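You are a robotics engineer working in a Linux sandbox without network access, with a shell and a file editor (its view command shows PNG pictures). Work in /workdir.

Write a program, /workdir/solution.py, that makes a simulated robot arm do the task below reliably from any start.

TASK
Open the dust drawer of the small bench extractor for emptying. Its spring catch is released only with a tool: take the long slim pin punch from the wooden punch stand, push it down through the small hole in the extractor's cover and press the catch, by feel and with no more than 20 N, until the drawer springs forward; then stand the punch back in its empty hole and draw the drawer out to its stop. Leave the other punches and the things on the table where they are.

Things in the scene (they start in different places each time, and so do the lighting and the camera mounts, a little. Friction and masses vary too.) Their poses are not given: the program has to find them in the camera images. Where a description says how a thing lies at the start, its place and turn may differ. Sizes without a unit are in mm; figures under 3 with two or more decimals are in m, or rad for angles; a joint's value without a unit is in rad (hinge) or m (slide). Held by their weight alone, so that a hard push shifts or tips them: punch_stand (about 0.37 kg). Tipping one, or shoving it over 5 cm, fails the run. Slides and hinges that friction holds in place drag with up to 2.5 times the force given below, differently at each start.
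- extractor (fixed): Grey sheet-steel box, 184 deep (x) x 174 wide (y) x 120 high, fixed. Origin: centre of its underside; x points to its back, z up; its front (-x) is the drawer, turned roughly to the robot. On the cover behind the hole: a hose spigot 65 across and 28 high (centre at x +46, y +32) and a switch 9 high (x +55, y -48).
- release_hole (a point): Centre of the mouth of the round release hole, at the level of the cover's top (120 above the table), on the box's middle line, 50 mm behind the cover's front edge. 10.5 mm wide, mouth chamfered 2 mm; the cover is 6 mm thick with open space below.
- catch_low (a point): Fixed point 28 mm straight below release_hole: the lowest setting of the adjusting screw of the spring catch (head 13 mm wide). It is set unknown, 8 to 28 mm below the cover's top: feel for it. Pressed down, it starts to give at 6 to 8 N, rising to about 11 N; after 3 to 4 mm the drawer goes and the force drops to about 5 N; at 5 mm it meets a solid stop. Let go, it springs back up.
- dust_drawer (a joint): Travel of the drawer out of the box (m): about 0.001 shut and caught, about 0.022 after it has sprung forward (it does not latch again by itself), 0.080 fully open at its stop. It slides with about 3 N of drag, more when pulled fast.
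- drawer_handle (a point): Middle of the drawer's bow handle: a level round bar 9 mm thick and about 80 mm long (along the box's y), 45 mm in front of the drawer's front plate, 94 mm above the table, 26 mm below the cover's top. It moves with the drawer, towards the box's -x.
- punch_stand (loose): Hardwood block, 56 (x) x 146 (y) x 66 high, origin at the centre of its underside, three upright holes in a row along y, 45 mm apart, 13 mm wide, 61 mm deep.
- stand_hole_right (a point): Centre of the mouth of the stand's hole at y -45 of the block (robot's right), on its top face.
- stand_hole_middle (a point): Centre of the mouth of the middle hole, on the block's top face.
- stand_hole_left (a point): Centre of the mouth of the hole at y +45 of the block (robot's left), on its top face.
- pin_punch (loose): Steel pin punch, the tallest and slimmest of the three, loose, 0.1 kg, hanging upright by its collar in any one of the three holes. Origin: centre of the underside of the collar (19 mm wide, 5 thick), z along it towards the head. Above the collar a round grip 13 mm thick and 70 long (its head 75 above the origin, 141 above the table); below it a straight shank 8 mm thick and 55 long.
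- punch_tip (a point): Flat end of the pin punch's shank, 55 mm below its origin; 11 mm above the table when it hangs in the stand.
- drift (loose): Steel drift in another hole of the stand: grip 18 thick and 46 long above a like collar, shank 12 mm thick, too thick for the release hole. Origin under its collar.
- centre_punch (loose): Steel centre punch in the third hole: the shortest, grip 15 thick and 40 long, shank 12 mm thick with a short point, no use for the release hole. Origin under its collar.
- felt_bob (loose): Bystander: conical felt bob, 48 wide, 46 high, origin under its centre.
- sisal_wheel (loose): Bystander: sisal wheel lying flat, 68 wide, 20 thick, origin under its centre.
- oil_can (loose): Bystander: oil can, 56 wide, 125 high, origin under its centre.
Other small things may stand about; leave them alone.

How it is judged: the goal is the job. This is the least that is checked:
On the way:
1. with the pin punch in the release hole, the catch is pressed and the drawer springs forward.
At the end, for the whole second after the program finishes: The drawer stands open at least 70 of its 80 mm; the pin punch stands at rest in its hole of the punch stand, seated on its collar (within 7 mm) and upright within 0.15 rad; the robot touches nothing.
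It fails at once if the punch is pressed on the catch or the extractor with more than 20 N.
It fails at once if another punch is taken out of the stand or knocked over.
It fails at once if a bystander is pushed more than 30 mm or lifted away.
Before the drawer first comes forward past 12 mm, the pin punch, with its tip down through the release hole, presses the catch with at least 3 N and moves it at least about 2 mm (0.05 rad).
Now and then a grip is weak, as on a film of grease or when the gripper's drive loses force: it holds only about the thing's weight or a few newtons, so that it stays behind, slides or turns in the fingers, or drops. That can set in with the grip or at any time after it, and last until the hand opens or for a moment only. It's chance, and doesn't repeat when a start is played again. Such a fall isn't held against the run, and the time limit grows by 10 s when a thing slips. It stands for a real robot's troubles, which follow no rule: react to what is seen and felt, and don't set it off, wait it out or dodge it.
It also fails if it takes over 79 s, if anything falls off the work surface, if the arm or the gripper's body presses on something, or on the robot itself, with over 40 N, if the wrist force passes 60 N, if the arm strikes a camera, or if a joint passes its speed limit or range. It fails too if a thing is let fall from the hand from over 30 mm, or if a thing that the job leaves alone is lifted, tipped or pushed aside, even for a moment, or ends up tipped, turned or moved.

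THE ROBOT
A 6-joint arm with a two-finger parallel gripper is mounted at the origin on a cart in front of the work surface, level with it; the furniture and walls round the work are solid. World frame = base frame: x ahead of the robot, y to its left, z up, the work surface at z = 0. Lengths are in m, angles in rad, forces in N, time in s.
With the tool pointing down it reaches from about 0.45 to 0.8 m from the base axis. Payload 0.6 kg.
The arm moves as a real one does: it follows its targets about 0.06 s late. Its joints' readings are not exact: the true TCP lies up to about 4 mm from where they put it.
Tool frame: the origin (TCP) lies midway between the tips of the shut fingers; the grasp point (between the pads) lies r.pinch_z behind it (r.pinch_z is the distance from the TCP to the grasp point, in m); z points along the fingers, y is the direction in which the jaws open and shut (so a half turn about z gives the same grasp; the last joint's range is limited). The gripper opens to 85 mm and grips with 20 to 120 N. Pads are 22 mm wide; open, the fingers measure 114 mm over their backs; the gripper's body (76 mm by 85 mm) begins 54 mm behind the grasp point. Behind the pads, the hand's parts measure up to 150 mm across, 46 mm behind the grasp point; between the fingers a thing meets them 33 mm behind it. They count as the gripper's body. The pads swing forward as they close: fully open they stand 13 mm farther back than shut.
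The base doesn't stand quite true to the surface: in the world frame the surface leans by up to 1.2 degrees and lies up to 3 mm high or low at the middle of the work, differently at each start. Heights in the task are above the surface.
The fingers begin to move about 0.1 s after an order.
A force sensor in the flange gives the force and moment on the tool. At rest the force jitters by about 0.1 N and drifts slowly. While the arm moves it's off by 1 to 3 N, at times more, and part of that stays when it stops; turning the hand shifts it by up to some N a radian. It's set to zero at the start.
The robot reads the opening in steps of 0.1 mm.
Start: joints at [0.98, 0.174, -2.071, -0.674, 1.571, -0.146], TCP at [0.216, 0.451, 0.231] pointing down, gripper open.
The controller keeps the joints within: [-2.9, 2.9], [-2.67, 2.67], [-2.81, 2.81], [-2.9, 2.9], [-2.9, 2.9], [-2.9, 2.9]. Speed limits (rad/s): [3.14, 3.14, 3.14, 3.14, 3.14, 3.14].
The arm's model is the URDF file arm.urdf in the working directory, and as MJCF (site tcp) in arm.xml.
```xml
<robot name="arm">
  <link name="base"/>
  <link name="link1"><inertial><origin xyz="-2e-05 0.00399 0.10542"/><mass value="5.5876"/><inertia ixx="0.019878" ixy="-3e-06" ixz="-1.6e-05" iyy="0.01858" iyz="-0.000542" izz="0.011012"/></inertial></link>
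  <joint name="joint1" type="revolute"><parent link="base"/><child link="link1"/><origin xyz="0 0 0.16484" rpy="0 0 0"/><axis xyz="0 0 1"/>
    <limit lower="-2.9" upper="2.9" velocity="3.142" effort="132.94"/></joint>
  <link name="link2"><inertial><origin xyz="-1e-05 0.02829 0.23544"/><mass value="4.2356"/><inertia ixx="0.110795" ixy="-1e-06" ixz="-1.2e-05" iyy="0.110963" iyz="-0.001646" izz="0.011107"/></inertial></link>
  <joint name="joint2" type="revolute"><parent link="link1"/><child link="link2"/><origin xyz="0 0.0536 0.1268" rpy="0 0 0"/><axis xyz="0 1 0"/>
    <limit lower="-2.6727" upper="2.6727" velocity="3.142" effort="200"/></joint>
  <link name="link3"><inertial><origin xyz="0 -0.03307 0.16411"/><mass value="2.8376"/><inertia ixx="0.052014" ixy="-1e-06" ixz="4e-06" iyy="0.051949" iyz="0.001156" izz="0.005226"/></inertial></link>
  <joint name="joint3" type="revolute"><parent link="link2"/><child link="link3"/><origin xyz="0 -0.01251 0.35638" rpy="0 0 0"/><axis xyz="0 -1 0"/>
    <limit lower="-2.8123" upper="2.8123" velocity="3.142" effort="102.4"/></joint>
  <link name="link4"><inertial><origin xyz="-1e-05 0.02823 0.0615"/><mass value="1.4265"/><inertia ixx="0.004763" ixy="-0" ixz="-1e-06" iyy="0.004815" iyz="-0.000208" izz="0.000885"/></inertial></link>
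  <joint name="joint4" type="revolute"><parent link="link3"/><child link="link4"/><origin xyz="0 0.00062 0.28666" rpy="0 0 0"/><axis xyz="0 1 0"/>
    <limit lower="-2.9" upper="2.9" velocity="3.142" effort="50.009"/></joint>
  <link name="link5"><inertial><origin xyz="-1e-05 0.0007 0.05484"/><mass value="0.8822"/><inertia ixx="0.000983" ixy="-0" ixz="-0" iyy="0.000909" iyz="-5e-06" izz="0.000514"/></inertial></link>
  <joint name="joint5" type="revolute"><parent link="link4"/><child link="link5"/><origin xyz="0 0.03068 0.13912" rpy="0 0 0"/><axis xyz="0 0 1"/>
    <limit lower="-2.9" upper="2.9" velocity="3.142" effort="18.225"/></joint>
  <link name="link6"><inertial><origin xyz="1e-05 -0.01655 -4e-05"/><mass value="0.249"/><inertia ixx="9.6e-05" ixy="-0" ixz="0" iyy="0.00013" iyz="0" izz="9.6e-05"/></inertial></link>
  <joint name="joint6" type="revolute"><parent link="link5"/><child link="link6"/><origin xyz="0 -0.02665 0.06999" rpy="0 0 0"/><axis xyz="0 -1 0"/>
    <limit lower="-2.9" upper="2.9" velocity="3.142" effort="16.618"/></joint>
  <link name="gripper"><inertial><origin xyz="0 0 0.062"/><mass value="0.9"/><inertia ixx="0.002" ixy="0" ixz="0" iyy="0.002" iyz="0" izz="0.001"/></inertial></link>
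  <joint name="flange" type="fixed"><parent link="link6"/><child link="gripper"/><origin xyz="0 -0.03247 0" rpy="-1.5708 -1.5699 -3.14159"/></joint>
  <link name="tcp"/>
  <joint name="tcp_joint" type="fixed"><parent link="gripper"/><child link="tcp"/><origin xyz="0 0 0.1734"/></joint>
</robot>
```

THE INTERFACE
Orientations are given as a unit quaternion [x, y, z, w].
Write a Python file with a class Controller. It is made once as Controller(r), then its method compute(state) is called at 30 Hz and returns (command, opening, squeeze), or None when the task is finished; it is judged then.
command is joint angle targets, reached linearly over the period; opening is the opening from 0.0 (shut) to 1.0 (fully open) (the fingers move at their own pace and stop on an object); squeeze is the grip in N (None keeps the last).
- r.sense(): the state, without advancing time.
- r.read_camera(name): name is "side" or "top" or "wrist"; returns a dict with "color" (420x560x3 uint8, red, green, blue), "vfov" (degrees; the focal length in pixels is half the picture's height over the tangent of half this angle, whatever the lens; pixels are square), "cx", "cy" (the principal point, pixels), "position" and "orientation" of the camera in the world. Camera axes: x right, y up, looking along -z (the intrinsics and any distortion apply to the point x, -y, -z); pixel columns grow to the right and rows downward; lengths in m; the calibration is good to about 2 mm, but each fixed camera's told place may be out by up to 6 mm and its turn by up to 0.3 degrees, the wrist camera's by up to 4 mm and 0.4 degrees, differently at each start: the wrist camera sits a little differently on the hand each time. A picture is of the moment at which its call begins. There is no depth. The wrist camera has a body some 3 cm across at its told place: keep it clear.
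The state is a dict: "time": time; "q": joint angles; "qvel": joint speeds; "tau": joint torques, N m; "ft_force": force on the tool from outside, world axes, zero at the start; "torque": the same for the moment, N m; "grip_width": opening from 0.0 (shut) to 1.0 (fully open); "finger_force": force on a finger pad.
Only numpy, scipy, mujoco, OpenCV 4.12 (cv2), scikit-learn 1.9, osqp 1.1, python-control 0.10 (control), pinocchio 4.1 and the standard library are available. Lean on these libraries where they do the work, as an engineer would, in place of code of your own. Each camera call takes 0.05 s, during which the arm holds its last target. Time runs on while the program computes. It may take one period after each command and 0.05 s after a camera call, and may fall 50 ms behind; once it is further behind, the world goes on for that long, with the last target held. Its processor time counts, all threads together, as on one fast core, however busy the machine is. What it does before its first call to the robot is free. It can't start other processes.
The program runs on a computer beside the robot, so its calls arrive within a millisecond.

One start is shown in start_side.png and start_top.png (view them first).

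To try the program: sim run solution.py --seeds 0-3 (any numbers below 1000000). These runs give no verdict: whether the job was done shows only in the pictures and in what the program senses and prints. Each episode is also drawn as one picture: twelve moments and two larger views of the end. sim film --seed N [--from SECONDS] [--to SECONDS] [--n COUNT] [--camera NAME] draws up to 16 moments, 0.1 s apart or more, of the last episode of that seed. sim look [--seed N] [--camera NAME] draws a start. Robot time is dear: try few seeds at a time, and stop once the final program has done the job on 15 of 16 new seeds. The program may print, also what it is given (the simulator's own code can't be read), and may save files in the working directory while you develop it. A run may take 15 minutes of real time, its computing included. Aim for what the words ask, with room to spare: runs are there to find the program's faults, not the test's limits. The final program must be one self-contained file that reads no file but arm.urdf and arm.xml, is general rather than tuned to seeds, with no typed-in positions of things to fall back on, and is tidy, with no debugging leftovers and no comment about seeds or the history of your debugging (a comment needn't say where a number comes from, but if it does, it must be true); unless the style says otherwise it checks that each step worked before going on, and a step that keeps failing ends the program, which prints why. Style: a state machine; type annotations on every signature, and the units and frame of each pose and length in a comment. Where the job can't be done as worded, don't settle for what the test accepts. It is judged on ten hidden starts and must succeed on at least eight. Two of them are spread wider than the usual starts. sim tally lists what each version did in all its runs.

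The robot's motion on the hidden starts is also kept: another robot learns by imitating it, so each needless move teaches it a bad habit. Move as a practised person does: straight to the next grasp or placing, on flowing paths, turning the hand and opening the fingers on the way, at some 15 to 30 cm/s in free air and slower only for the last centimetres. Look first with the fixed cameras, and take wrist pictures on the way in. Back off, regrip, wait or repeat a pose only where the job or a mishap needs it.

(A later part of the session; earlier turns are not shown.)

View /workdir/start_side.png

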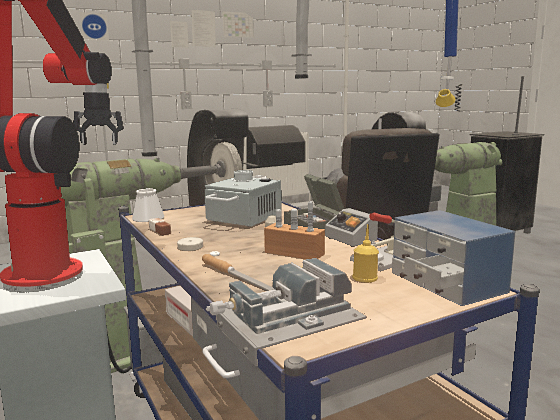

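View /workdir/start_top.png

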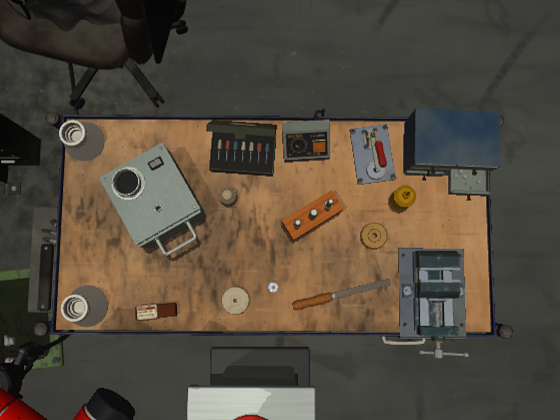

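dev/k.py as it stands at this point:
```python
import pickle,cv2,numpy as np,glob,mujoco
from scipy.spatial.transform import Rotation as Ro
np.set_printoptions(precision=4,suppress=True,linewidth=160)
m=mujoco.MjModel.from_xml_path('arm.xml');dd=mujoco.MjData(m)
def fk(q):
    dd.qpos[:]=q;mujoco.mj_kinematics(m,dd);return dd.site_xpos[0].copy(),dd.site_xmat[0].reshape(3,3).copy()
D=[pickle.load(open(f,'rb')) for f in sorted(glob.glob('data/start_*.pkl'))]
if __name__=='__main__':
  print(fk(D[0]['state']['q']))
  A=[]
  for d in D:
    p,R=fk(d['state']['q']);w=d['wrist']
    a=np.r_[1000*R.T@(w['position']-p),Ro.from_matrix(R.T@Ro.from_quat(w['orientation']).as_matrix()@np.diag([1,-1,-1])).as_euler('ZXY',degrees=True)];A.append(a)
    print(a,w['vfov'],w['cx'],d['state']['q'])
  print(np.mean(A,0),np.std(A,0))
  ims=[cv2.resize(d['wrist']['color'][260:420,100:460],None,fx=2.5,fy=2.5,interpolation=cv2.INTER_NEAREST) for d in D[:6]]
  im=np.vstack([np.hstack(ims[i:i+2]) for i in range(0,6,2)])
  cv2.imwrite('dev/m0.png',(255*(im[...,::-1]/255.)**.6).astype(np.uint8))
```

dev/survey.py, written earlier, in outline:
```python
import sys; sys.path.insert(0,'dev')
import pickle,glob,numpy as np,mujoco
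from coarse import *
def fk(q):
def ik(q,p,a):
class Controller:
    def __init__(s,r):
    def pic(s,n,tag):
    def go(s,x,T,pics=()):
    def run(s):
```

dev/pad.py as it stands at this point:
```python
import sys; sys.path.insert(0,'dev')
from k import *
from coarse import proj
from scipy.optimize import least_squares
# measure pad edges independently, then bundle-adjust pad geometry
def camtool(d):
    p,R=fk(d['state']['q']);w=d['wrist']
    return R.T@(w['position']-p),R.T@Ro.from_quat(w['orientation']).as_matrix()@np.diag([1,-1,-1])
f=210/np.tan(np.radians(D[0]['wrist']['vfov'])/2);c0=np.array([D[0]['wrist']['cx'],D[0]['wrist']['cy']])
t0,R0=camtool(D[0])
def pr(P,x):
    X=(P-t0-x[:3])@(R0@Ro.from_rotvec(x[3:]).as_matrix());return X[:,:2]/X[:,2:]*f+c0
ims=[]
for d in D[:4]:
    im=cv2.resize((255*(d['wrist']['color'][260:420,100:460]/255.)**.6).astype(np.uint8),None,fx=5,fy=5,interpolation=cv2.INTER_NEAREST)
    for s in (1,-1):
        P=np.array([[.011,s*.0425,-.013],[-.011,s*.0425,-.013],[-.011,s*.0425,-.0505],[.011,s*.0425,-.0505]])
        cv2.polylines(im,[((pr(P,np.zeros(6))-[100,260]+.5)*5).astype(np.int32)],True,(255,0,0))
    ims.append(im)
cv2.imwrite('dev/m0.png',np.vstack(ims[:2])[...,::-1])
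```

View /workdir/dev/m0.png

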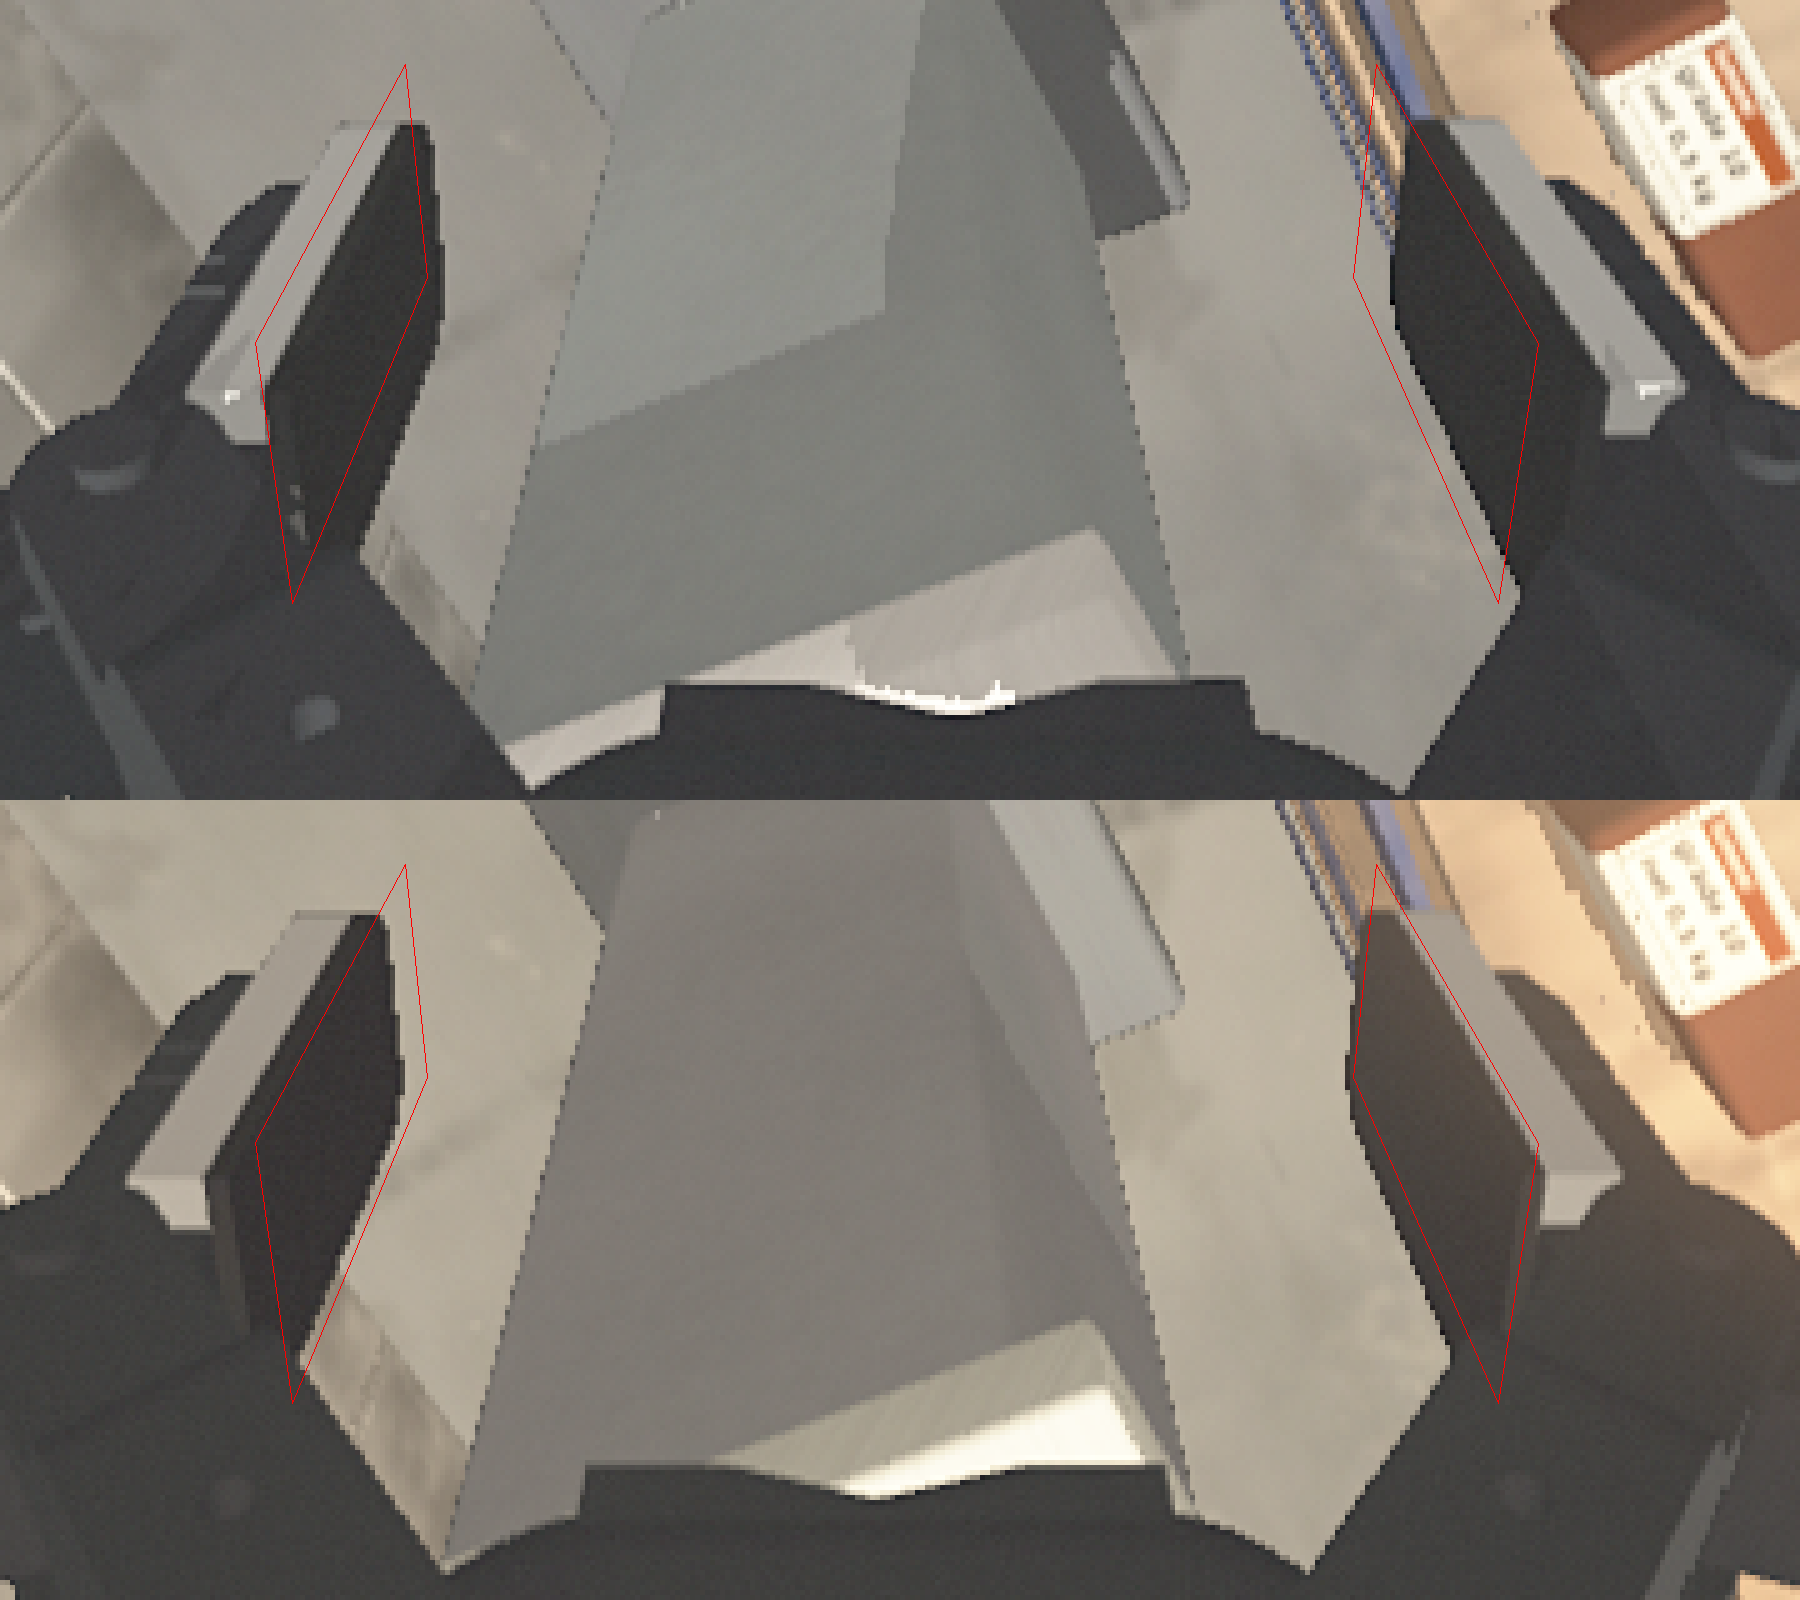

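```bash
cd /workdir; cat > dev/vis.py <<'E'
from __future__ import annotations
import itertools, math
from dataclasses import dataclass
from functools import cached_property
from typing import Any, Callable, Sequence
import cv2, numpy as np
from scipy.spatial.transform import Rotation
Array=np.ndarray
cv2.setNumThreads(1)

def make_pose(position=(0,0,0), rotvec=(0,0,0)):
    pose=np.eye(4); pose[:3,:3]=cv2.Rodrigues(np.array(rotvec,float))[0]; pose[:3,3]=position; return pose
def apply(pose,points): return np.asarray(points)@pose[:3,:3].T+pose[:3,3]
def rotvec_of(R): return Rotation.from_matrix(R[:3,:3]).as_rotvec()
inv=np.linalg.inv

@dataclass
class View:
    color: Array
    pose: Array
    focal: float
    centre: Array
    def project(self,points):
        local=(points-self.pose[:3,3])@self.pose[:3,:3]
        return local[...,:2]/local[...,2:]*self.focal+self.centre
    @cached_property
    def logs(self): return cv2.LUT(self.color,np.log(np.arange(256,dtype=np.float32)+10))
    @cached_property
    def red(self): return self.logs[...,0]-self.logs[...,1]
    @cached_property
    def grey(self): return self.logs[...,2]-self.logs[...,0]
    @cached_property
    def light(self): return self.logs[...,1].copy()
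    @cached_property
    def dark(self): return -np.sqrt(self.color[...,1].astype(np.float32)/255)
def view_of(c):
    pose=np.eye(4);pose[:3,3]=c['position'];pose[:3,:3]=Rotation.from_quat(c['orientation']).as_matrix()*[1,-1,-1]
    return View(c['color'],pose,c['color'].shape[0]/2/math.tan(math.radians(c['vfov'])/2),np.array([c['cx'],c['cy']])+OFF)
OFF=0.
def sample(field,uv):
    uv=uv.astype(np.float32)
    return cv2.remap(field,uv[...,0],uv[...,1],cv2.INTER_LINEAR,borderMode=cv2.BORDER_REPLICATE)
def block(hx,hy,z0,z1): return np.array(list(itertools.product((-hx,hx),(-hy,hy),(z0,z1))))
def turned(*rings):
    a=np.linspace(0,2*np.pi,24,endpoint=False)
    return np.vstack([np.c_[r*np.cos(a),r*np.sin(a),np.full(24,z)] for r,z in rings])
def outline(view,pose,solids,covers=(),spacing=3.):
    """solids, covers: convex vertex sets in the model frame."""
    uvs=[view.project(apply(pose,s)).astype(np.float32) for s in [*solids,*covers]]
    hulls=[cv2.convexHull(uv,returnPoints=False)[:,0] for uv in uvs]
    owner=np.zeros(view.color.shape[:2],np.uint8)
    P,N=[],[]
    polys=[np.round(uv[h]*16).astype(np.int32) for uv,h in zip(uvs,hulls)]
    for poly in polys: cv2.fillConvexPoly(owner,poly,1,shift=4)
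    for s,uv,h in zip(solids,uvs,hulls):
        h=np.append(h,h[0]);d=np.diff(uv[h],axis=0);L=np.hypot(*d.T)+1e-9;c=np.r_[0,np.cumsum(L)]
        t=np.arange(spacing/2,c[-1],spacing);i=np.searchsorted(c,t)-1;u=((t-c[i])/L[i])[:,None]
        P.append(s[h[i]]*(1-u)+s[h[i+1]]*u);N.append(np.c_[d[i,1],-d[i,0]]/L[i,None])
    P,N=np.vstack(P),np.vstack(N);uv=view.project(apply(pose,P))
    keep=(sample(owner,(uv+2.5*N)[None])[0]==0)&(uv>4).all(1)&(uv<np.array(owner.shape[::-1])-5).all(1)
    if covers:
        owner[:]=0
        for poly in polys[len(solids):]: cv2.fillConvexPoly(owner,poly,1,shift=4)
        keep&=sample(owner,(uv-2*N)[None])[0]==0
    return P[keep],N[keep]
def edge_steps(field,uv,normals,reach,signed=True):
    t=np.arange(-reach-1.5,reach+1.6,.5)
    along=np.c_[-normals[:,1],normals[:,0]][:,None]
    line=uv[:,None]+t[None,:,None]*normals[:,None]
    prof=(sample(field,line-along)+sample(field,line)+sample(field,line+along))/3
    step=prof[:,:-4]-prof[:,4:]
    return t[2:-2],step if signed else abs(step)
def best_shift(view,field,pose,points,normals,reach,contrast,stride=2):
    g=np.arange(-reach,reach+1,stride);shifts=np.stack(np.meshgrid(g,g),-1).reshape(-1,1,2)
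    k=max(1,len(points)//120);uv=view.project(apply(pose,points[::k]))+shifts;n=normals[::k]*stride
    score=np.clip(sample(field,uv-n)-sample(field,uv+n),-contrast,contrast).mean(1)
    return shifts[score.argmax(),0]
def fit_pose(view,field,edges,prior,sigma,contrast,search=0,reaches=(5,3,2),signed=True,start=None):
    pose=prior.copy() if start is None else start.copy();shift=np.zeros(2)
    for n,reach in enumerate(reaches):
        points,normals=edges(pose)
        if len(points)<10: return prior,0.
        shift=best_shift(view,field,pose,points,normals,search,contrast) if search and n==0 else 0
        uv=view.project(apply(pose,points))+shift
        t,step=edge_steps(field,uv,normals,reach,signed)
        i=1+(step*(1-.3*(t/reach)**2))[:,1:-1].argmax(1);rows=np.arange(len(i))
        a,b,c=step[rows,i-1],step[rows,i],step[rows,i+1]
        offset=t[i]+np.clip(.25*(a-c)/np.minimum(a-2*b+c,-1e-6),-.5,.5)
        found=np.clip(2*b/contrast-1,0,1);target=uv+offset[:,None]*normals
        for it in range(3):
            cam=inv(view.pose)@pose;X=apply(cam,points);xy=X[:,:2]/X[:,2:]
            miss=((target-xy*view.focal-view.centre)*normals).sum(1)
            g=(np.c_[normals,-(normals*xy).sum(1)]*view.focal/X[:,2:])@cam[:3,:3]
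            J=np.c_[g,np.cross(points,g)]
            w=found/(1+((miss if it else offset)/(reach/3 if it else reach))**2)**2
            d=inv(prior)@pose;drift=np.r_[d[:3,3],cv2.Rodrigues(d[:3,:3])[0][:,0]];W=1/np.square(sigma)
            x=np.linalg.solve(J.T@(J*w[:,None])+np.diag(W),J.T@(w*miss)-W*drift)
            pose=pose@make_pose(x[:3],x[3:])
    global LAST;LAST=(target,normals,found,miss,points)
    return pose,float(np.mean(found*(abs(miss)<1.)))
def draw(view,box,z,items,gamma=1):
    x0,y0,x1,y1=box;im=cv2.warpAffine(view.color,np.array([[z,0,(.5-x0)*z-.5],[0,z,(.5-y0)*z-.5]],float),((x1-x0)*z,(y1-y0)*z),flags=cv2.INTER_CUBIC)
    im=(255*(im/255.)**gamma).astype(np.uint8)
    for P,col in items:
        for u in view.project(P): cv2.circle(im,tuple(np.round((u-[x0,y0]+.5)*z-.5).astype(int).tolist()),1,col,-1)
    return im
E
cat > dev/pad.py <<'E'
import sys; sys.path.insert(0,'dev')
from k import *
import vis; from vis import *
def tool(q):
    p,R=fk(q);T=np.eye(4);T[:3,:3]=R;T[:3,3]=p;return T
# segments on the +y pad (mm): start,end,outward direction (dark -> light)
SEG=[((8,42.5,-13),(-8,42.5,-13),(0,-1,0)),((-11,42.5,-17),(-11,42.5,-44),(0,-1,0)),((11,43.8,-16),(11,43.8,-47),(0,1,0)),
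     ((11,42.9,-13),(11,43.6,-13),(1,0,0))]
def model(SEG,n=(14,16,18,4)):
    P=[];T=[];O=[];I=[]
    for s in (1,-1):
      for j,(a,b,o) in enumerate(SEG):
        m=np.array([1,s,1])*1e-3;P.append(np.linspace(a*m,b*m,n[j]));T+=[(b*m-a*m)]*n[j];O+=[o*m]*n[j];I+=[j+(10 if s<0 else 0)]*n[j]
    return np.vstack(P),np.array(T),np.array(O),np.array(I)
def calib(c,q,SEG=SEG):
    v=view_of(c);v.pose=inv(tool(q))@v.pose;P,T,O,I=model(SEG)
    t=v.project(P+T*.01)-v.project(P);N=np.c_[t[:,1],-t[:,0]];N/=np.hypot(*N.T)[:,None];N*=np.sign((N*(v.project(P+O)-v.project(P))).sum(1))[:,None]
    prior=make_pose(v.pose[:3,3]);Pl=P-v.pose[:3,3]
    pose,sup=fit_pose(v,v.dark,lambda p:(Pl,N),prior,[.003]*3+[.004]*3,.06,16,(5,3,2,2))
    v.pose=prior@inv(pose)@v.pose
    return v,sup,P,I
if __name__=='__main__':
  ims=[];A=[];M=[]
  for d in D:
    v,sup,P,I=calib(d['wrist'],d['state']['q']);miss=vis.LAST[3]
    A.append(np.r_[v.pose[:3,3]*1000,Ro.from_matrix(v.pose[:3,:3]).as_euler('ZXY',degrees=True),sup]);M.append([np.median(miss[I==j]) for j in np.unique(I)]);print(A[-1].round(2),np.round(M[-1],2))
    ims.append(draw(v,(130,260,430,370),6,[(P,(255,0,0))],.6))
  print(np.mean(A,0),np.std(A,0),np.mean(M,0),np.std(M,0),sep='\n')
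  cv2.imwrite('dev/m0.png',np.vstack(ims[:2])[...,::-1])
E
python dev/pad.py
```

View /workdir/dev/m0.png

```text
[  84.21   -4.15 -140.33   90.18  -18.77    0.19    0.89] [ 0.19  0.17  0.16  2.49 -0.24  0.19  0.03 -0.79]
[  83.68   -0.23 -140.89   90.09  -18.78    0.15    0.88] [ 0.18  0.12  0.14  2.01 -0.12  0.14  0.01  0.39]
[  81.94   -2.95 -139.83   90.11  -18.82    0.14    0.89] [ 0.03  0.14  0.13  1.78 -0.22  0.12 -0.   -0.36]
[  85.17   -3.04 -141.9    89.91  -18.78   -0.08    0.88] [-0.22  0.19  0.07  1.98  0.02  0.09  0.05 -1.42]
[  81.64   -2.86 -144.38   90.1   -18.82    0.1     0.87] [ 0.14  0.05  0.09 -1.98  0.02  0.16  0.08  1.13]
[  79.67   -3.59 -143.04   89.91  -18.84   -0.03    0.89] [ 0.    0.21  0.14 -0.58  0.05  0.07  0.03  1.72]
[  82.12   -3.97 -138.66   90.09  -18.77    0.09    0.87] [ 0.03  0.18  0.14  1.6  -0.16  0.09  0.03 -1.85]
[  82.23   -1.64 -140.56   90.08  -18.79    0.07    0.88] [ 0.07  0.16  0.11 -2.49 -0.09  0.2   0.05 -0.7 ]
[  83.17   -1.19 -140.52   89.88  -18.81   -0.07    0.88] [-0.09  0.18  0.11 -1.72  0.05  0.11  0.06  0.05]
[  82.27   -4.18 -140.4    89.98  -18.85   -0.03    0.88] [-0.05  0.15  0.09  0.44  0.04  0.14  0.07 -0.81]
[  84.64   -0.47 -143.25   90.09  -18.8     0.17    0.88] [ 0.19  0.08  0.11 -0.31 -0.1   0.15  0.03  1.53]
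[  85.41   -3.46 -142.68   89.93  -18.79   -0.14    0.88] [-0.11  0.2   0.05  1.87  0.04  0.15  0.1   2.01]
[  80.85   -2.55 -139.07   90.04  -18.81    0.11    0.88] [-0.02  0.14  0.15 -2.5  -0.09  0.14  0.03  0.84]
[  82.28   -4.41 -139.69   89.95  -18.81   -0.11    0.91] [-0.08  0.14  0.06 -0.23  0.05  0.13  0.11  0.39]
[  83.95   -3.76 -140.7    90.05  -18.82    0.09    0.89] [ 0.    0.18  0.17  2.01 -0.05  0.11  0.02  0.24]
[  81.36    0.65 -139.12   90.04  -18.77    0.13    0.89] [ 0.06  0.24  0.2   2.51 -0.15  0.16  0.02  0.81]
[  79.82   -1.89 -139.06   89.83  -18.8    -0.11    0.88] [-0.12  0.27  0.09  2.5   0.1   0.    0.03  0.62]
[  84.1    -1.94 -139.25   89.95  -18.79   -0.03    0.88] [-0.07  0.23  0.13 -0.43  0.03  0.17  0.09  1.22]
[  84.31   -3.21 -138.71   89.93  -18.78   -0.03    0.92] [-0.16  0.29  0.09  0.21  0.01  0.1   0.04 -1.29]
[  83.36   -0.63 -141.49   89.91  -18.83   -0.02    0.93] [-0.13  0.28  0.11  0.06  0.06  0.12  0.07  0.43]
[  81.88   -2.97 -139.89   90.08  -18.78    0.1     0.92] [ 0.04  0.07  0.13 -0.52 -0.17  0.17  0.05 -0.42]
[  80.97   -2.66 -140.42   89.95  -18.82   -0.06    0.88] [-0.05  0.08  0.06 -2.15  0.05  0.13  0.06 -0.41]
[  83.8    -3.15 -142.63   90.09  -18.83    0.04    0.9 ] [-0.02  0.07  0.05  0.62 -0.08  0.16  0.05  2.17]
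[  82.9    -2.89 -138.3    89.94  -18.78   -0.06    0.89] [-0.16  0.12  0.09  1.99 -0.04  0.12  0.06  1.12]
[  82.7381   -2.5477 -140.6154   90.0038  -18.8017    0.0254    0.8909]
[1.547  1.3347 1.6036 0.09   0.0239 0.0981 0.016 ]
[-0.0147  0.1639  0.1119  0.3824 -0.0417  0.1294  0.0487  0.276 ]
[0.1116 0.0653 0.0377 1.658  0.0961 0.042  0.0274 1.0785]
```

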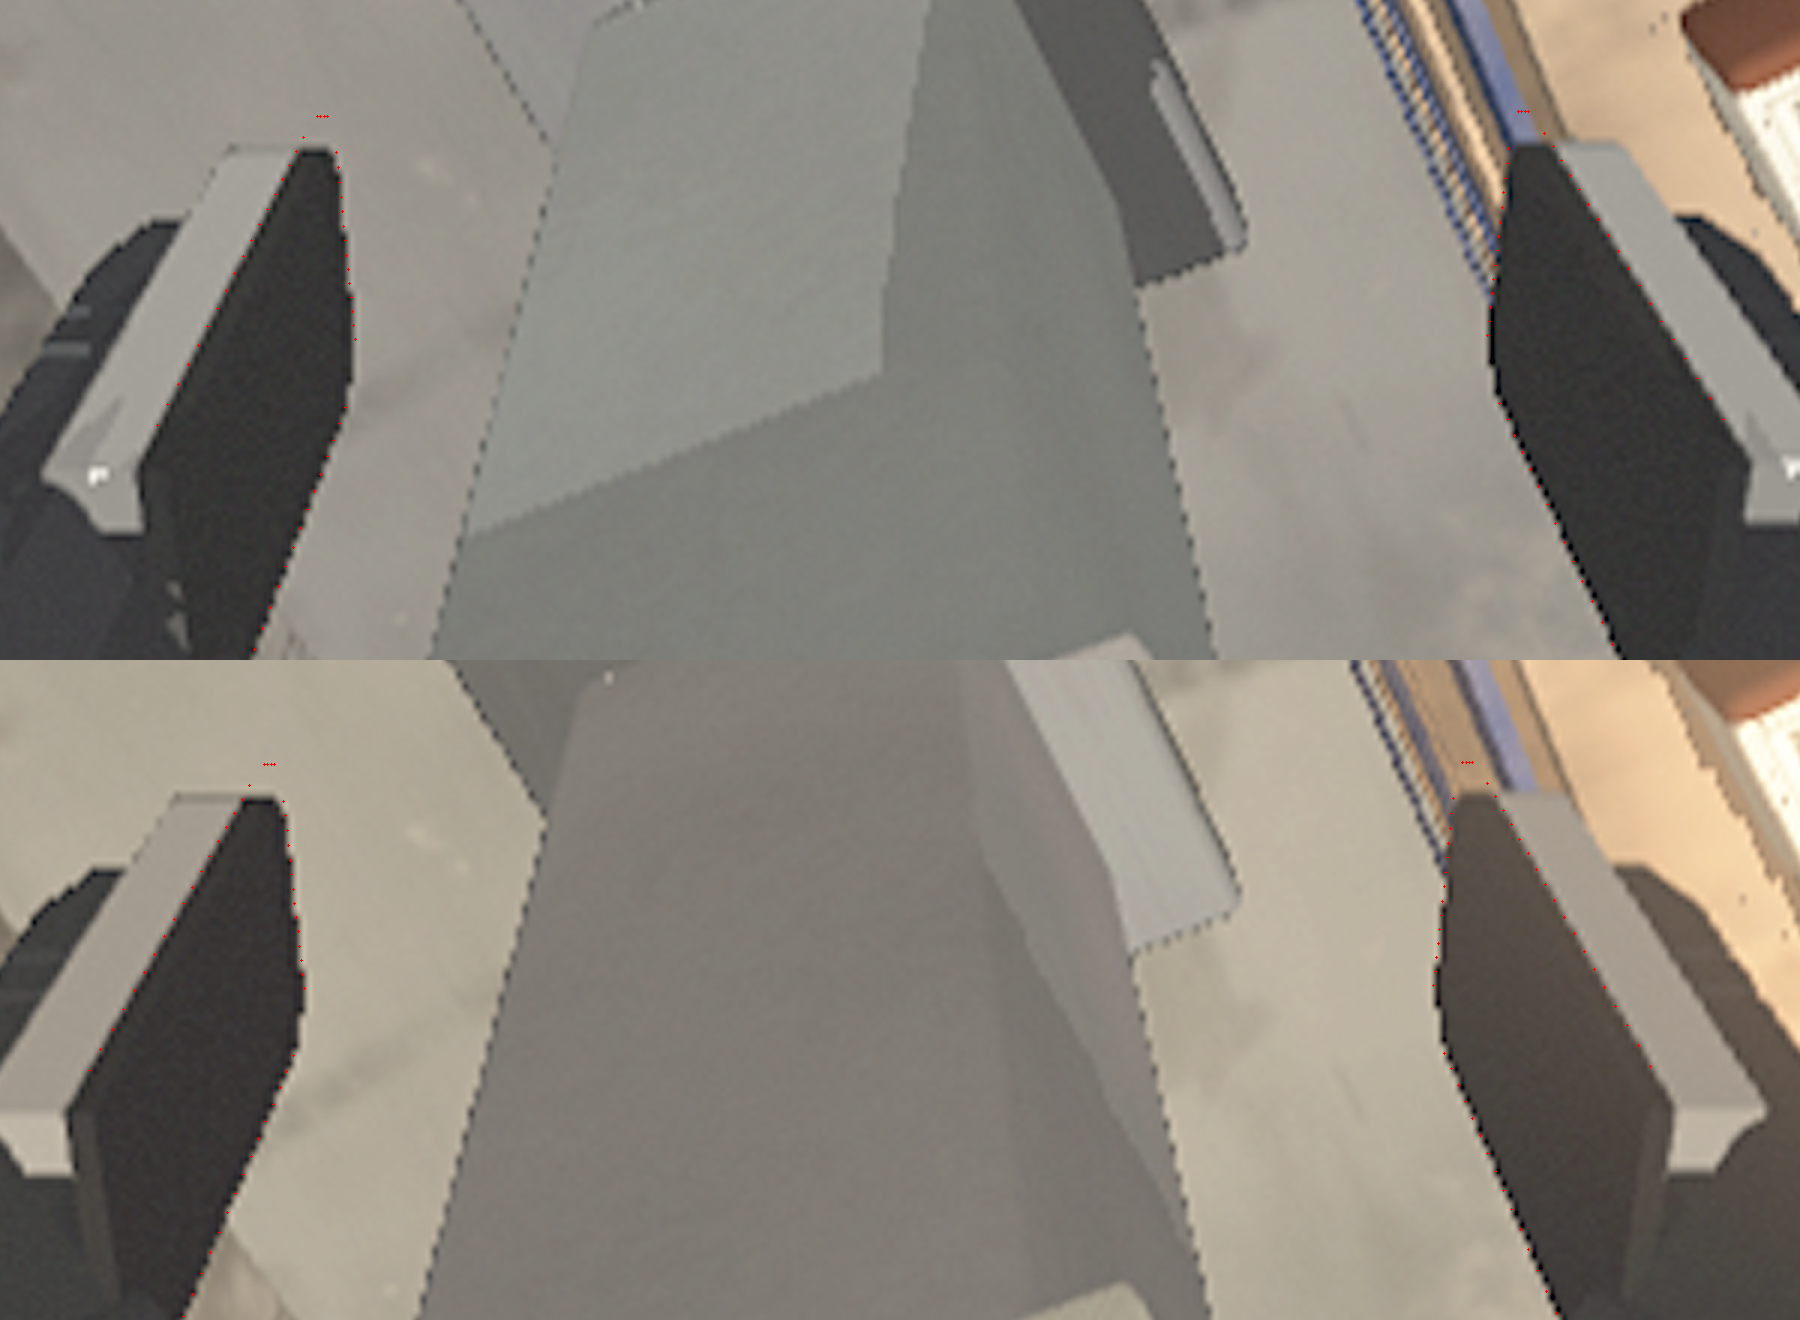

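```bash
cd /workdir; cat > dev/pad2.py <<'E'
from pad import *
for th in (1.3,1.6,2,2.3,2.6):
  for zt in (-13,-13.5):
    S=[((7,42.5,zt),(-7,42.5,zt),(0,-1,0)),((-11,42.5,-17),(-11,42.5,-44),(0,-1,0)),((11,42.5+th,-17),(11,42.5+th,-47),(0,1,0)),((11,43.2,zt),(11,42.5+th-.3,zt),(1,0,0))]
    A=[];M=[]
    for d in D:
      v,sup,P,I=calib(d['wrist'],d['state']['q'],S);miss=vis.LAST[3]
      A.append(np.r_[v.pose[:3,3]*1000,Ro.from_matrix(v.pose[:3,:3]).as_euler('ZXY',degrees=True),sup]);M.append([np.median(miss[I==j]) for j in np.unique(I)])
    print(th,zt,np.mean(A,0).round(2),np.std(A,0).round(2),'\n   ',np.mean(M,0).round(2),np.std(M,0).round(2))
E
python dev/pad2.py
cat > dev/survey2.py <<'E'
import sys; sys.path.insert(0,'dev')
import survey
from survey import *
class Controller(survey.Controller):
    def run(s):
        s.q=s.r.sense()['q'];p,R=fk(s.q);s.x=np.r_[p,np.arctan2(R[1,0],R[0,0])];s.o=1.
        st,b=find(s.pic('top','start'));s.pic('side','start');s.pic('wrist','start');s.log['coarse']=(st,b)
        a=st[3]+np.pi/2
        yield from s.go([st[1],st[2],.165,a],2.8)
        for k in range(4):
            yield from s.go(s.x,.3);s.pic('wrist',f'r{k}')
            if k<3: yield from s.go([st[1],st[2],.165,a-(k+1)*np.pi/3],1.)
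        pickle.dump(s.log,open(f"data/rot_{len(glob.glob('data/rot_*')):02d}.pkl",'wb'))
E
sim run dev/survey2.py --seeds 2-5 | grep seed
```

```text
1.3 -13 [  82.73   -2.55 -140.65   90.    -18.8     0.02    0.91] [1.55 1.33 1.61 0.09 0.03 0.1  0.02] 
    [-0.02  0.17  0.11  0.21 -0.02  0.13  0.05  0.27] [0.12 0.06 0.04 1.59 0.07 0.04 0.03 1.22]
1.3 -13.5 [  82.75   -2.55 -141.13   90.    -18.81    0.02    0.91] [1.54 1.33 1.61 0.09 0.03 0.1  0.02] 
    [-0.02  0.17  0.11  0.25 -0.02  0.13  0.05  0.33] [0.12 0.05 0.04 1.61 0.07 0.05 0.03 1.24]
1.6 -13 [  83.12   -2.59 -140.63   90.01  -18.82    0.04    0.91] [1.56 1.35 1.61 0.08 0.02 0.1  0.02] 
    [-0.01 -0.17 -0.07 -0.15 -0.01 -0.24 -0.14 -0.34] [0.1  0.06 0.04 1.94 0.08 0.06 0.03 1.51]
1.6 -13.5 [  83.13   -2.58 -141.11   90.01  -18.82    0.04    0.91] [1.55 1.35 1.61 0.08 0.02 0.1  0.02] 
    [-0.01 -0.18 -0.08 -0.16 -0.01 -0.25 -0.15 -0.27] [0.1  0.06 0.03 1.94 0.08 0.07 0.03 1.52]
2 -13 [  83.76   -2.57 -140.61   90.06  -18.81    0.06    0.84] [1.56 1.36 1.61 0.06 0.02 0.09 0.03] 
    [ 0.08 -0.74 -0.12 -1.49  0.01 -0.92 -0.15 -2.44] [0.12 0.11 0.07 1.45 0.07 0.12 0.05 0.11]
2 -13.5 [  83.77   -2.57 -141.1    90.06  -18.81    0.06    0.84] [1.56 1.36 1.61 0.06 0.02 0.09 0.02] 
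    [ 0.08 -0.76 -0.12 -1.5   0.01 -0.92 -0.14 -2.44] [0.12 0.13 0.08 1.45 0.07 0.12 0.05 0.12]
2.3 -13 [  84.27   -2.61 -140.57   90.06  -18.79    0.07    0.63] [1.58 1.38 1.6  0.06 0.02 0.09 0.02] 
    [ 0.17 -1.3  -0.02 -1.76  0.05 -1.49 -0.07 -1.48] [0.1  0.11 0.05 0.42 0.09 0.12 0.05 0.4 ]
2.3 -13.5 [  84.28   -2.6  -141.05   90.06  -18.79    0.07    0.63] [1.58 1.38 1.6  0.06 0.02 0.09 0.02] 
    [ 0.18 -1.29 -0.02 -1.75  0.05 -1.5  -0.07 -1.46] [0.11 0.11 0.05 0.41 0.09 0.1  0.05 0.4 ]
2.6 -13 [  84.74   -2.63 -140.49   90.06  -18.76    0.07    0.69] [1.59 1.39 1.62 0.08 0.03 0.1  0.02] 
    [ 0.23 -1.83  0.04 -0.75  0.06 -2.   -0.03 -0.31] [0.12 0.08 0.04 0.35 0.07 0.09 0.04 0.25]
2.6 -13.5 [  84.75   -2.63 -140.98   90.06  -18.77    0.07    0.68] [1.59 1.39 1.62 0.08 0.03 0.09 0.02] 
    [ 0.24 -1.83  0.04 -0.75  0.06 -1.99 -0.04 -0.31] [0.12 0.08 0.04 0.36 0.07 0.09 0.04 0.25]
seed 2: ran (8.65 s)
seed 3: ran (8.65 s)
seed 4: ran (8.65 s)
seed 5: ran (8.65 s)
seed 2 drawn, picture: /workdir/pics/film_36_2.png
seed 3 drawn, picture: /workdir/pics/film_36_3.png
seed 4 drawn, picture: /workdir/pics/film_36_4.png
seed 5 drawn, picture: /workdir/pics/film_36_5.png
```

```bash
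cd /workdir; cat > dev/pad2.py <<'E'
from pad import *
for zt in (-17.2,-17.6,-18):
    th=1.45
    S=[((6,42.5,-13),(-7,42.5,-13),(0,-1,0)),((-11,42.5,-19),(-11,42.5,-44),(0,-1,0)),((11,42.5+th,-20),(11,42.5+th,-47),(0,1,0)),((11,42.2,zt),(11,43.2,zt),(1,0,0))]
    A=[];M=[]
    for d in D:
      v,sup,P,I=calib(d['wrist'],d['state']['q'],S);miss=vis.LAST[3]
      A.append(np.r_[v.pose[:3,3]*1000,Ro.from_matrix(v.pose[:3,:3]).as_euler('ZXY',degrees=True),sup]);M.append([np.median(miss[I==j]) for j in np.unique(I)])
    print(th,zt,np.mean(A,0).round(2),np.std(A,0).round(2),'\n   ',np.mean(M,0).round(2),np.std(M,0).round(2))
E
python dev/pad2.py
cat > dev/st.py <<'E'
from pad import *
import time
SEG=[((6,42.5,-13),(-7,42.5,-13),(0,-1,0)),((-11,42.5,-19),(-11,42.5,-44),(0,-1,0)),((11,43.95,-20),(11,43.95,-47),(0,1,0)),((11,42.2,-17.6),(11,43.2,-17.6),(1,0,0))]
STAND=block(.028,.073,0,.066)
def punch(r,l): return [turned((.0095,0),(.0095,.005)),turned((r,.005),(r,l+.003),(r-.0015,l+.005))]
PUN=[punch(.0065,.070),punch(.009,.046),punch(.0075,.040)]
def fingers(T,w):
    h=w*.0425
    return [apply(T,np.array([[x,s*y,z] for x in (-.014,.014) for y,z in ((h-.002,.003),(h+.016,.003),(h-.002,-.05),(.075,-.05),(.075,-.07),(h-.002,-.07))])) for s in (1,-1)]+[apply(T,block(.02,.04,-.08,-.05))]
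def pun(order): return [s+[0,.045*(i-1),.066] for i,k in enumerate(order) for s in PUN[k]]
def standfit(v,prior,cov,search=20):
    loc=lambda p:[apply(inv(p),c) for c in cov]
    allp=[turned((.0095,0),(.008,.075))+[0,.045*i,.066] for i in (-1,0,1)]
    pose,sup=fit_pose(v,v.red,lambda p:outline(v,p,[STAND],allp+loc(p),4),prior,[.01,.01,.005,.015,.015,.1],.1,search,(8,4,2))
    sc={}
    for o in itertools.permutations(range(3)):
        P,N=outline(v,pose,pun(o),loc(pose));t,st=edge_steps(v.grey,v.project(apply(pose,P)),N,1.5);sc[o]=np.clip(st.max(1)/.4,0,1).mean()
    o=max(sc,key=sc.get)
    return pose,sup,o,sc,loc
if __name__=='__main__':
 ims=[]
 for f in sorted(glob.glob('data/rot_*'))+sorted(glob.glob('data/sv_*')):
  L=pickle.load(open(f,'rb'));W=[p for p in L['pics'] if p['name']=='wrist'];s,b=L['coarse']
  mount=calib(W[0],W[0]['st']['q'],SEG)[0].pose;print(f)
  for c in (W[1:] if 'rot' in f else W[4:8]):
    v=view_of(c);T=tool(c['st']['q']);v.pose=T@mount;t0=time.time()
    pose,sup,o,sc,loc=standfit(v,make_pose((s[1],s[2],0),(0,0,s[3])),fingers(T,c['st']['grip_width']));t1=time.time()
    i=o.index(0);pp=pose@make_pose((0,.045*(i-1),.066));oth=[x for j,x in enumerate(pun(o)) if j//2!=i]
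    p2,s2=fit_pose(v,v.grey,lambda p:outline(v,p,PUN[0],[apply(inv(p)@pose,x) for x in oth+loc(pose)],2),pp,[.002,.002,1e-4,1e-3,1e-3,1e-4],.3,0,(3,2))
    print(c['tag'],(apply(pose,[0,0,.066])*1000).round(1),rotvec_of(pose).round(3),round(sup,2),o,np.sort(list(sc.values()))[::-1][:3].round(2),((inv(pp)@p2)[:3,3]*1000).round(1),round(s2,2),round(t1-t0,3))
    if c['tag'] in('s1','r1'): ims.append(draw(v,(200,90,350,340),3,[(apply(pose,outline(v,pose,[STAND])[0]),(0,0,255)),(apply(pose,outline(v,pose,pun(o))[0]),(0,255,0))]))
 cv2.imwrite('dev/m0.png',np.vstack([np.hstack(ims[:4]),np.hstack(ims[4:8])])[...,::-1])
E
python dev/st.py
```

View /workdir/dev/m0.png

```text
1.45 -17.2 [  82.93   -2.59 -140.73   89.99  -18.82    0.03    0.98] [1.55 1.32 1.62 0.11 0.03 0.1  0.01] 
    [-0.06  0.01 -0.01  0.08 -0.1  -0.01 -0.07  0.2 ] [0.09 0.04 0.03 0.18 0.12 0.05 0.03 0.21]
1.45 -17.6 [  82.94   -2.57 -140.85   89.99  -18.84    0.03    0.98] [1.55 1.33 1.61 0.09 0.03 0.1  0.01] 
    [-0.17  0.03 -0.03  0.34 -0.21  0.01 -0.09  0.47] [0.08 0.05 0.03 0.2  0.12 0.04 0.02 0.27]
1.45 -18 [  82.94   -2.56 -140.86   90.    -18.83    0.03    0.97] [1.55 1.35 1.6  0.08 0.03 0.1  0.02] 
    [-0.21  0.03 -0.04  0.74 -0.23  0.01 -0.1   0.94] [0.11 0.05 0.03 0.29 0.13 0.05 0.03 0.4 ]
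data/rot_00.pkl
r0 [ 610.1 -161.9   62.5] [ 0.007 -0.006  0.012] 1.0 (1, 0, 2) [1.   0.84 0.82] [-0.1 -0.6  0. ] 1.0 0.017
r1 [ 609.4 -161.7   62.7] [0.006 0.001 0.013] 1.0 (1, 0, 2) [1.   0.84 0.84] [-0.3 -0.1 -0. ] 0.99 0.012
r2 [ 609.1 -161.    62.7] [0.01  0.001 0.013] 1.0 (1, 0, 2) [1.   0.84 0.84] [ 0.2 -0.2 -0. ] 0.93 0.013
r3 [ 609.5 -160.1   62.7] [ 0.01  -0.003  0.013] 1.0 (1, 0, 2) [1.   0.91 0.9 ] [ 0.   0.1 -0. ] 0.97 0.014
data/rot_01.pkl
r0 [ 494.1 -141.5   68.9] [-0.001  0.003  0.494] 1.0 (2, 0, 1) [1.   0.92 0.91] [ 0.4 -0.  -0. ] 0.92 0.013
r1 [ 492.6 -141.2   68.7] [-0.008  0.013  0.494] 1.0 (2, 0, 1) [0.99 0.91 0.87] [ 0.5  0.1 -0. ] 0.89 0.013
r2 [ 492.1 -140.2   68.8] [-0.001  0.016  0.493] 1.0 (2, 0, 1) [1.   0.84 0.84] [ 0.5 -0.1 -0. ] 0.92 0.013
r3 [ 492.7 -139.1   68.8] [0.005 0.005 0.493] 1.0 (2, 0, 1) [1.   0.87 0.8 ] [ 0.3  0.3 -0. ] 0.97 0.013
data/rot_02.pkl
r0 [ 555.  -179.8   61.4] [-0.004 -0.005  0.381] 1.0 (1, 2, 0) [1.   0.86 0.85] [-0.5 -0.  -0. ] 0.69 0.013
r1 [ 554.1 -179.5   61.6] [-0.    -0.013  0.38 ] 1.0 (1, 2, 0) [0.99 0.84 0.83] [-0.1  0.2 -0. ] 0.96 0.013
r2 [ 553.8 -178.5   61.5] [ 0.001 -0.013  0.381] 1.0 (1, 2, 0) [1.   0.86 0.82] [-0.5  0.1 -0. ] 0.98 0.014
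r3 [ 554.3 -177.7   61.3] [ 0.    -0.007  0.38 ] 1.0 (1, 2, 0) [1.   0.95 0.82] [-0.4  0.3  0. ] 0.98 0.013
data/rot_03.pkl
r0 [555.1 -35.8  64.5] [0.007 0.002 0.433] 0.99 (1, 2, 0) [1.   0.89 0.86] [-0.5  0.  -0. ] 0.94 0.013
r1 [554.1 -35.8  63.8] [ 0.006 -0.002  0.433] 1.0 (1, 2, 0) [1.   0.86 0.84] [ 0.2 -0.3 -0. ] 0.97 0.011
r2 [553.8 -34.9  64.4] [0.008 0.001 0.433] 1.0 (1, 2, 0) [1.   0.85 0.84] [-0.2 -0.5 -0. ] 0.91 0.012
r3 [553.9 -33.4  65. ] [0.002 0.    0.435] 0.98 (1, 2, 0) [0.94 0.87 0.86] [-0.2 -0.5 -0. ] 0.98 0.012
data/sv_00.pkl
move [516.6  -6.4  67.7] [0.    0.005 0.135] 1.0 (0, 1, 2) [1. 1. 1.] [ 0. -0.  0.] 0.0 0.01
move [517.7  -5.9  68.1] [0.003 0.004 0.135] 1.0 (2, 1, 0) [1.   0.96 0.92] [ 0.4 -0.3 -0. ] 0.97 0.011
s0 [518.1  -5.8  67.9] [0.003 0.002 0.135] 1.0 (2, 1, 0) [1.   0.87 0.87] [ 0.4 -0.2 -0. ] 0.98 0.011
s1 [517.8  -5.6  67.9] [0.004 0.003 0.135] 1.0 (2, 1, 0) [1.   0.94 0.91] [ 0.4 -0.1 -0. ] 0.99 0.013
data/sv_01.pkl
Traceback (most recent call last):
  File "/workdir/dev/st.py", line 27, in <module>
    pose,sup,o,sc,loc=standfit(v,make_pose((s[1],s[2],0),(0,0,s[3])),fingers(T,c['st']['grip_width']));t1=time.time()
                      ~~~~~~~~^^^^^^^^^^^^^^^^^^^^^^^^^^^^^^^^^^^^^^^^^^^^^^^^^^^^^^^^^^^^^^^^^^^^^^^^
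  File "/workdir/dev/st.py", line 17, in standfit
    P,N=outline(v,pose,pun(o),loc(pose));t,st=edge_steps(v.grey,v.project(apply(pose,P)),N,1.5);sc[o]=np.clip(st.max(1)/.4,0,1).mean()
                                              ~~~~~~~~~~^^^^^^^^^^^^^^^^^^^^^^^^^^^^^^^^^^^^^^^
  File "/workdir/dev/vis.py", line 70, in edge_steps
    prof=(sample(field,line-along)+sample(field,line)+sample(field,line+along))/3
          ~~~~~~^^^^^^^^^^^^^^^^^^
  File "/workdir/dev/vis.py", line 42, in sample
    return cv2.remap(field,uv[...,0],uv[...,1],cv2.INTER_LINEAR,borderMode=cv2.BORDER_REPLICATE)
           ~~~~~~~~~^^^^^^^^^^^^^^^^^^^^^^^^^^^^^^^^^^^^^^^^^^^^^^^^^^^^^^^^^^^^^^^^^^^^^^^^^^^^
cv2.error: OpenCV(4.12.0) /io/opencv/modules/imgproc/src/imgwarp.cpp:1703: error: (-215:Assertion failed) !_map1.empty() in function 'remap'
```

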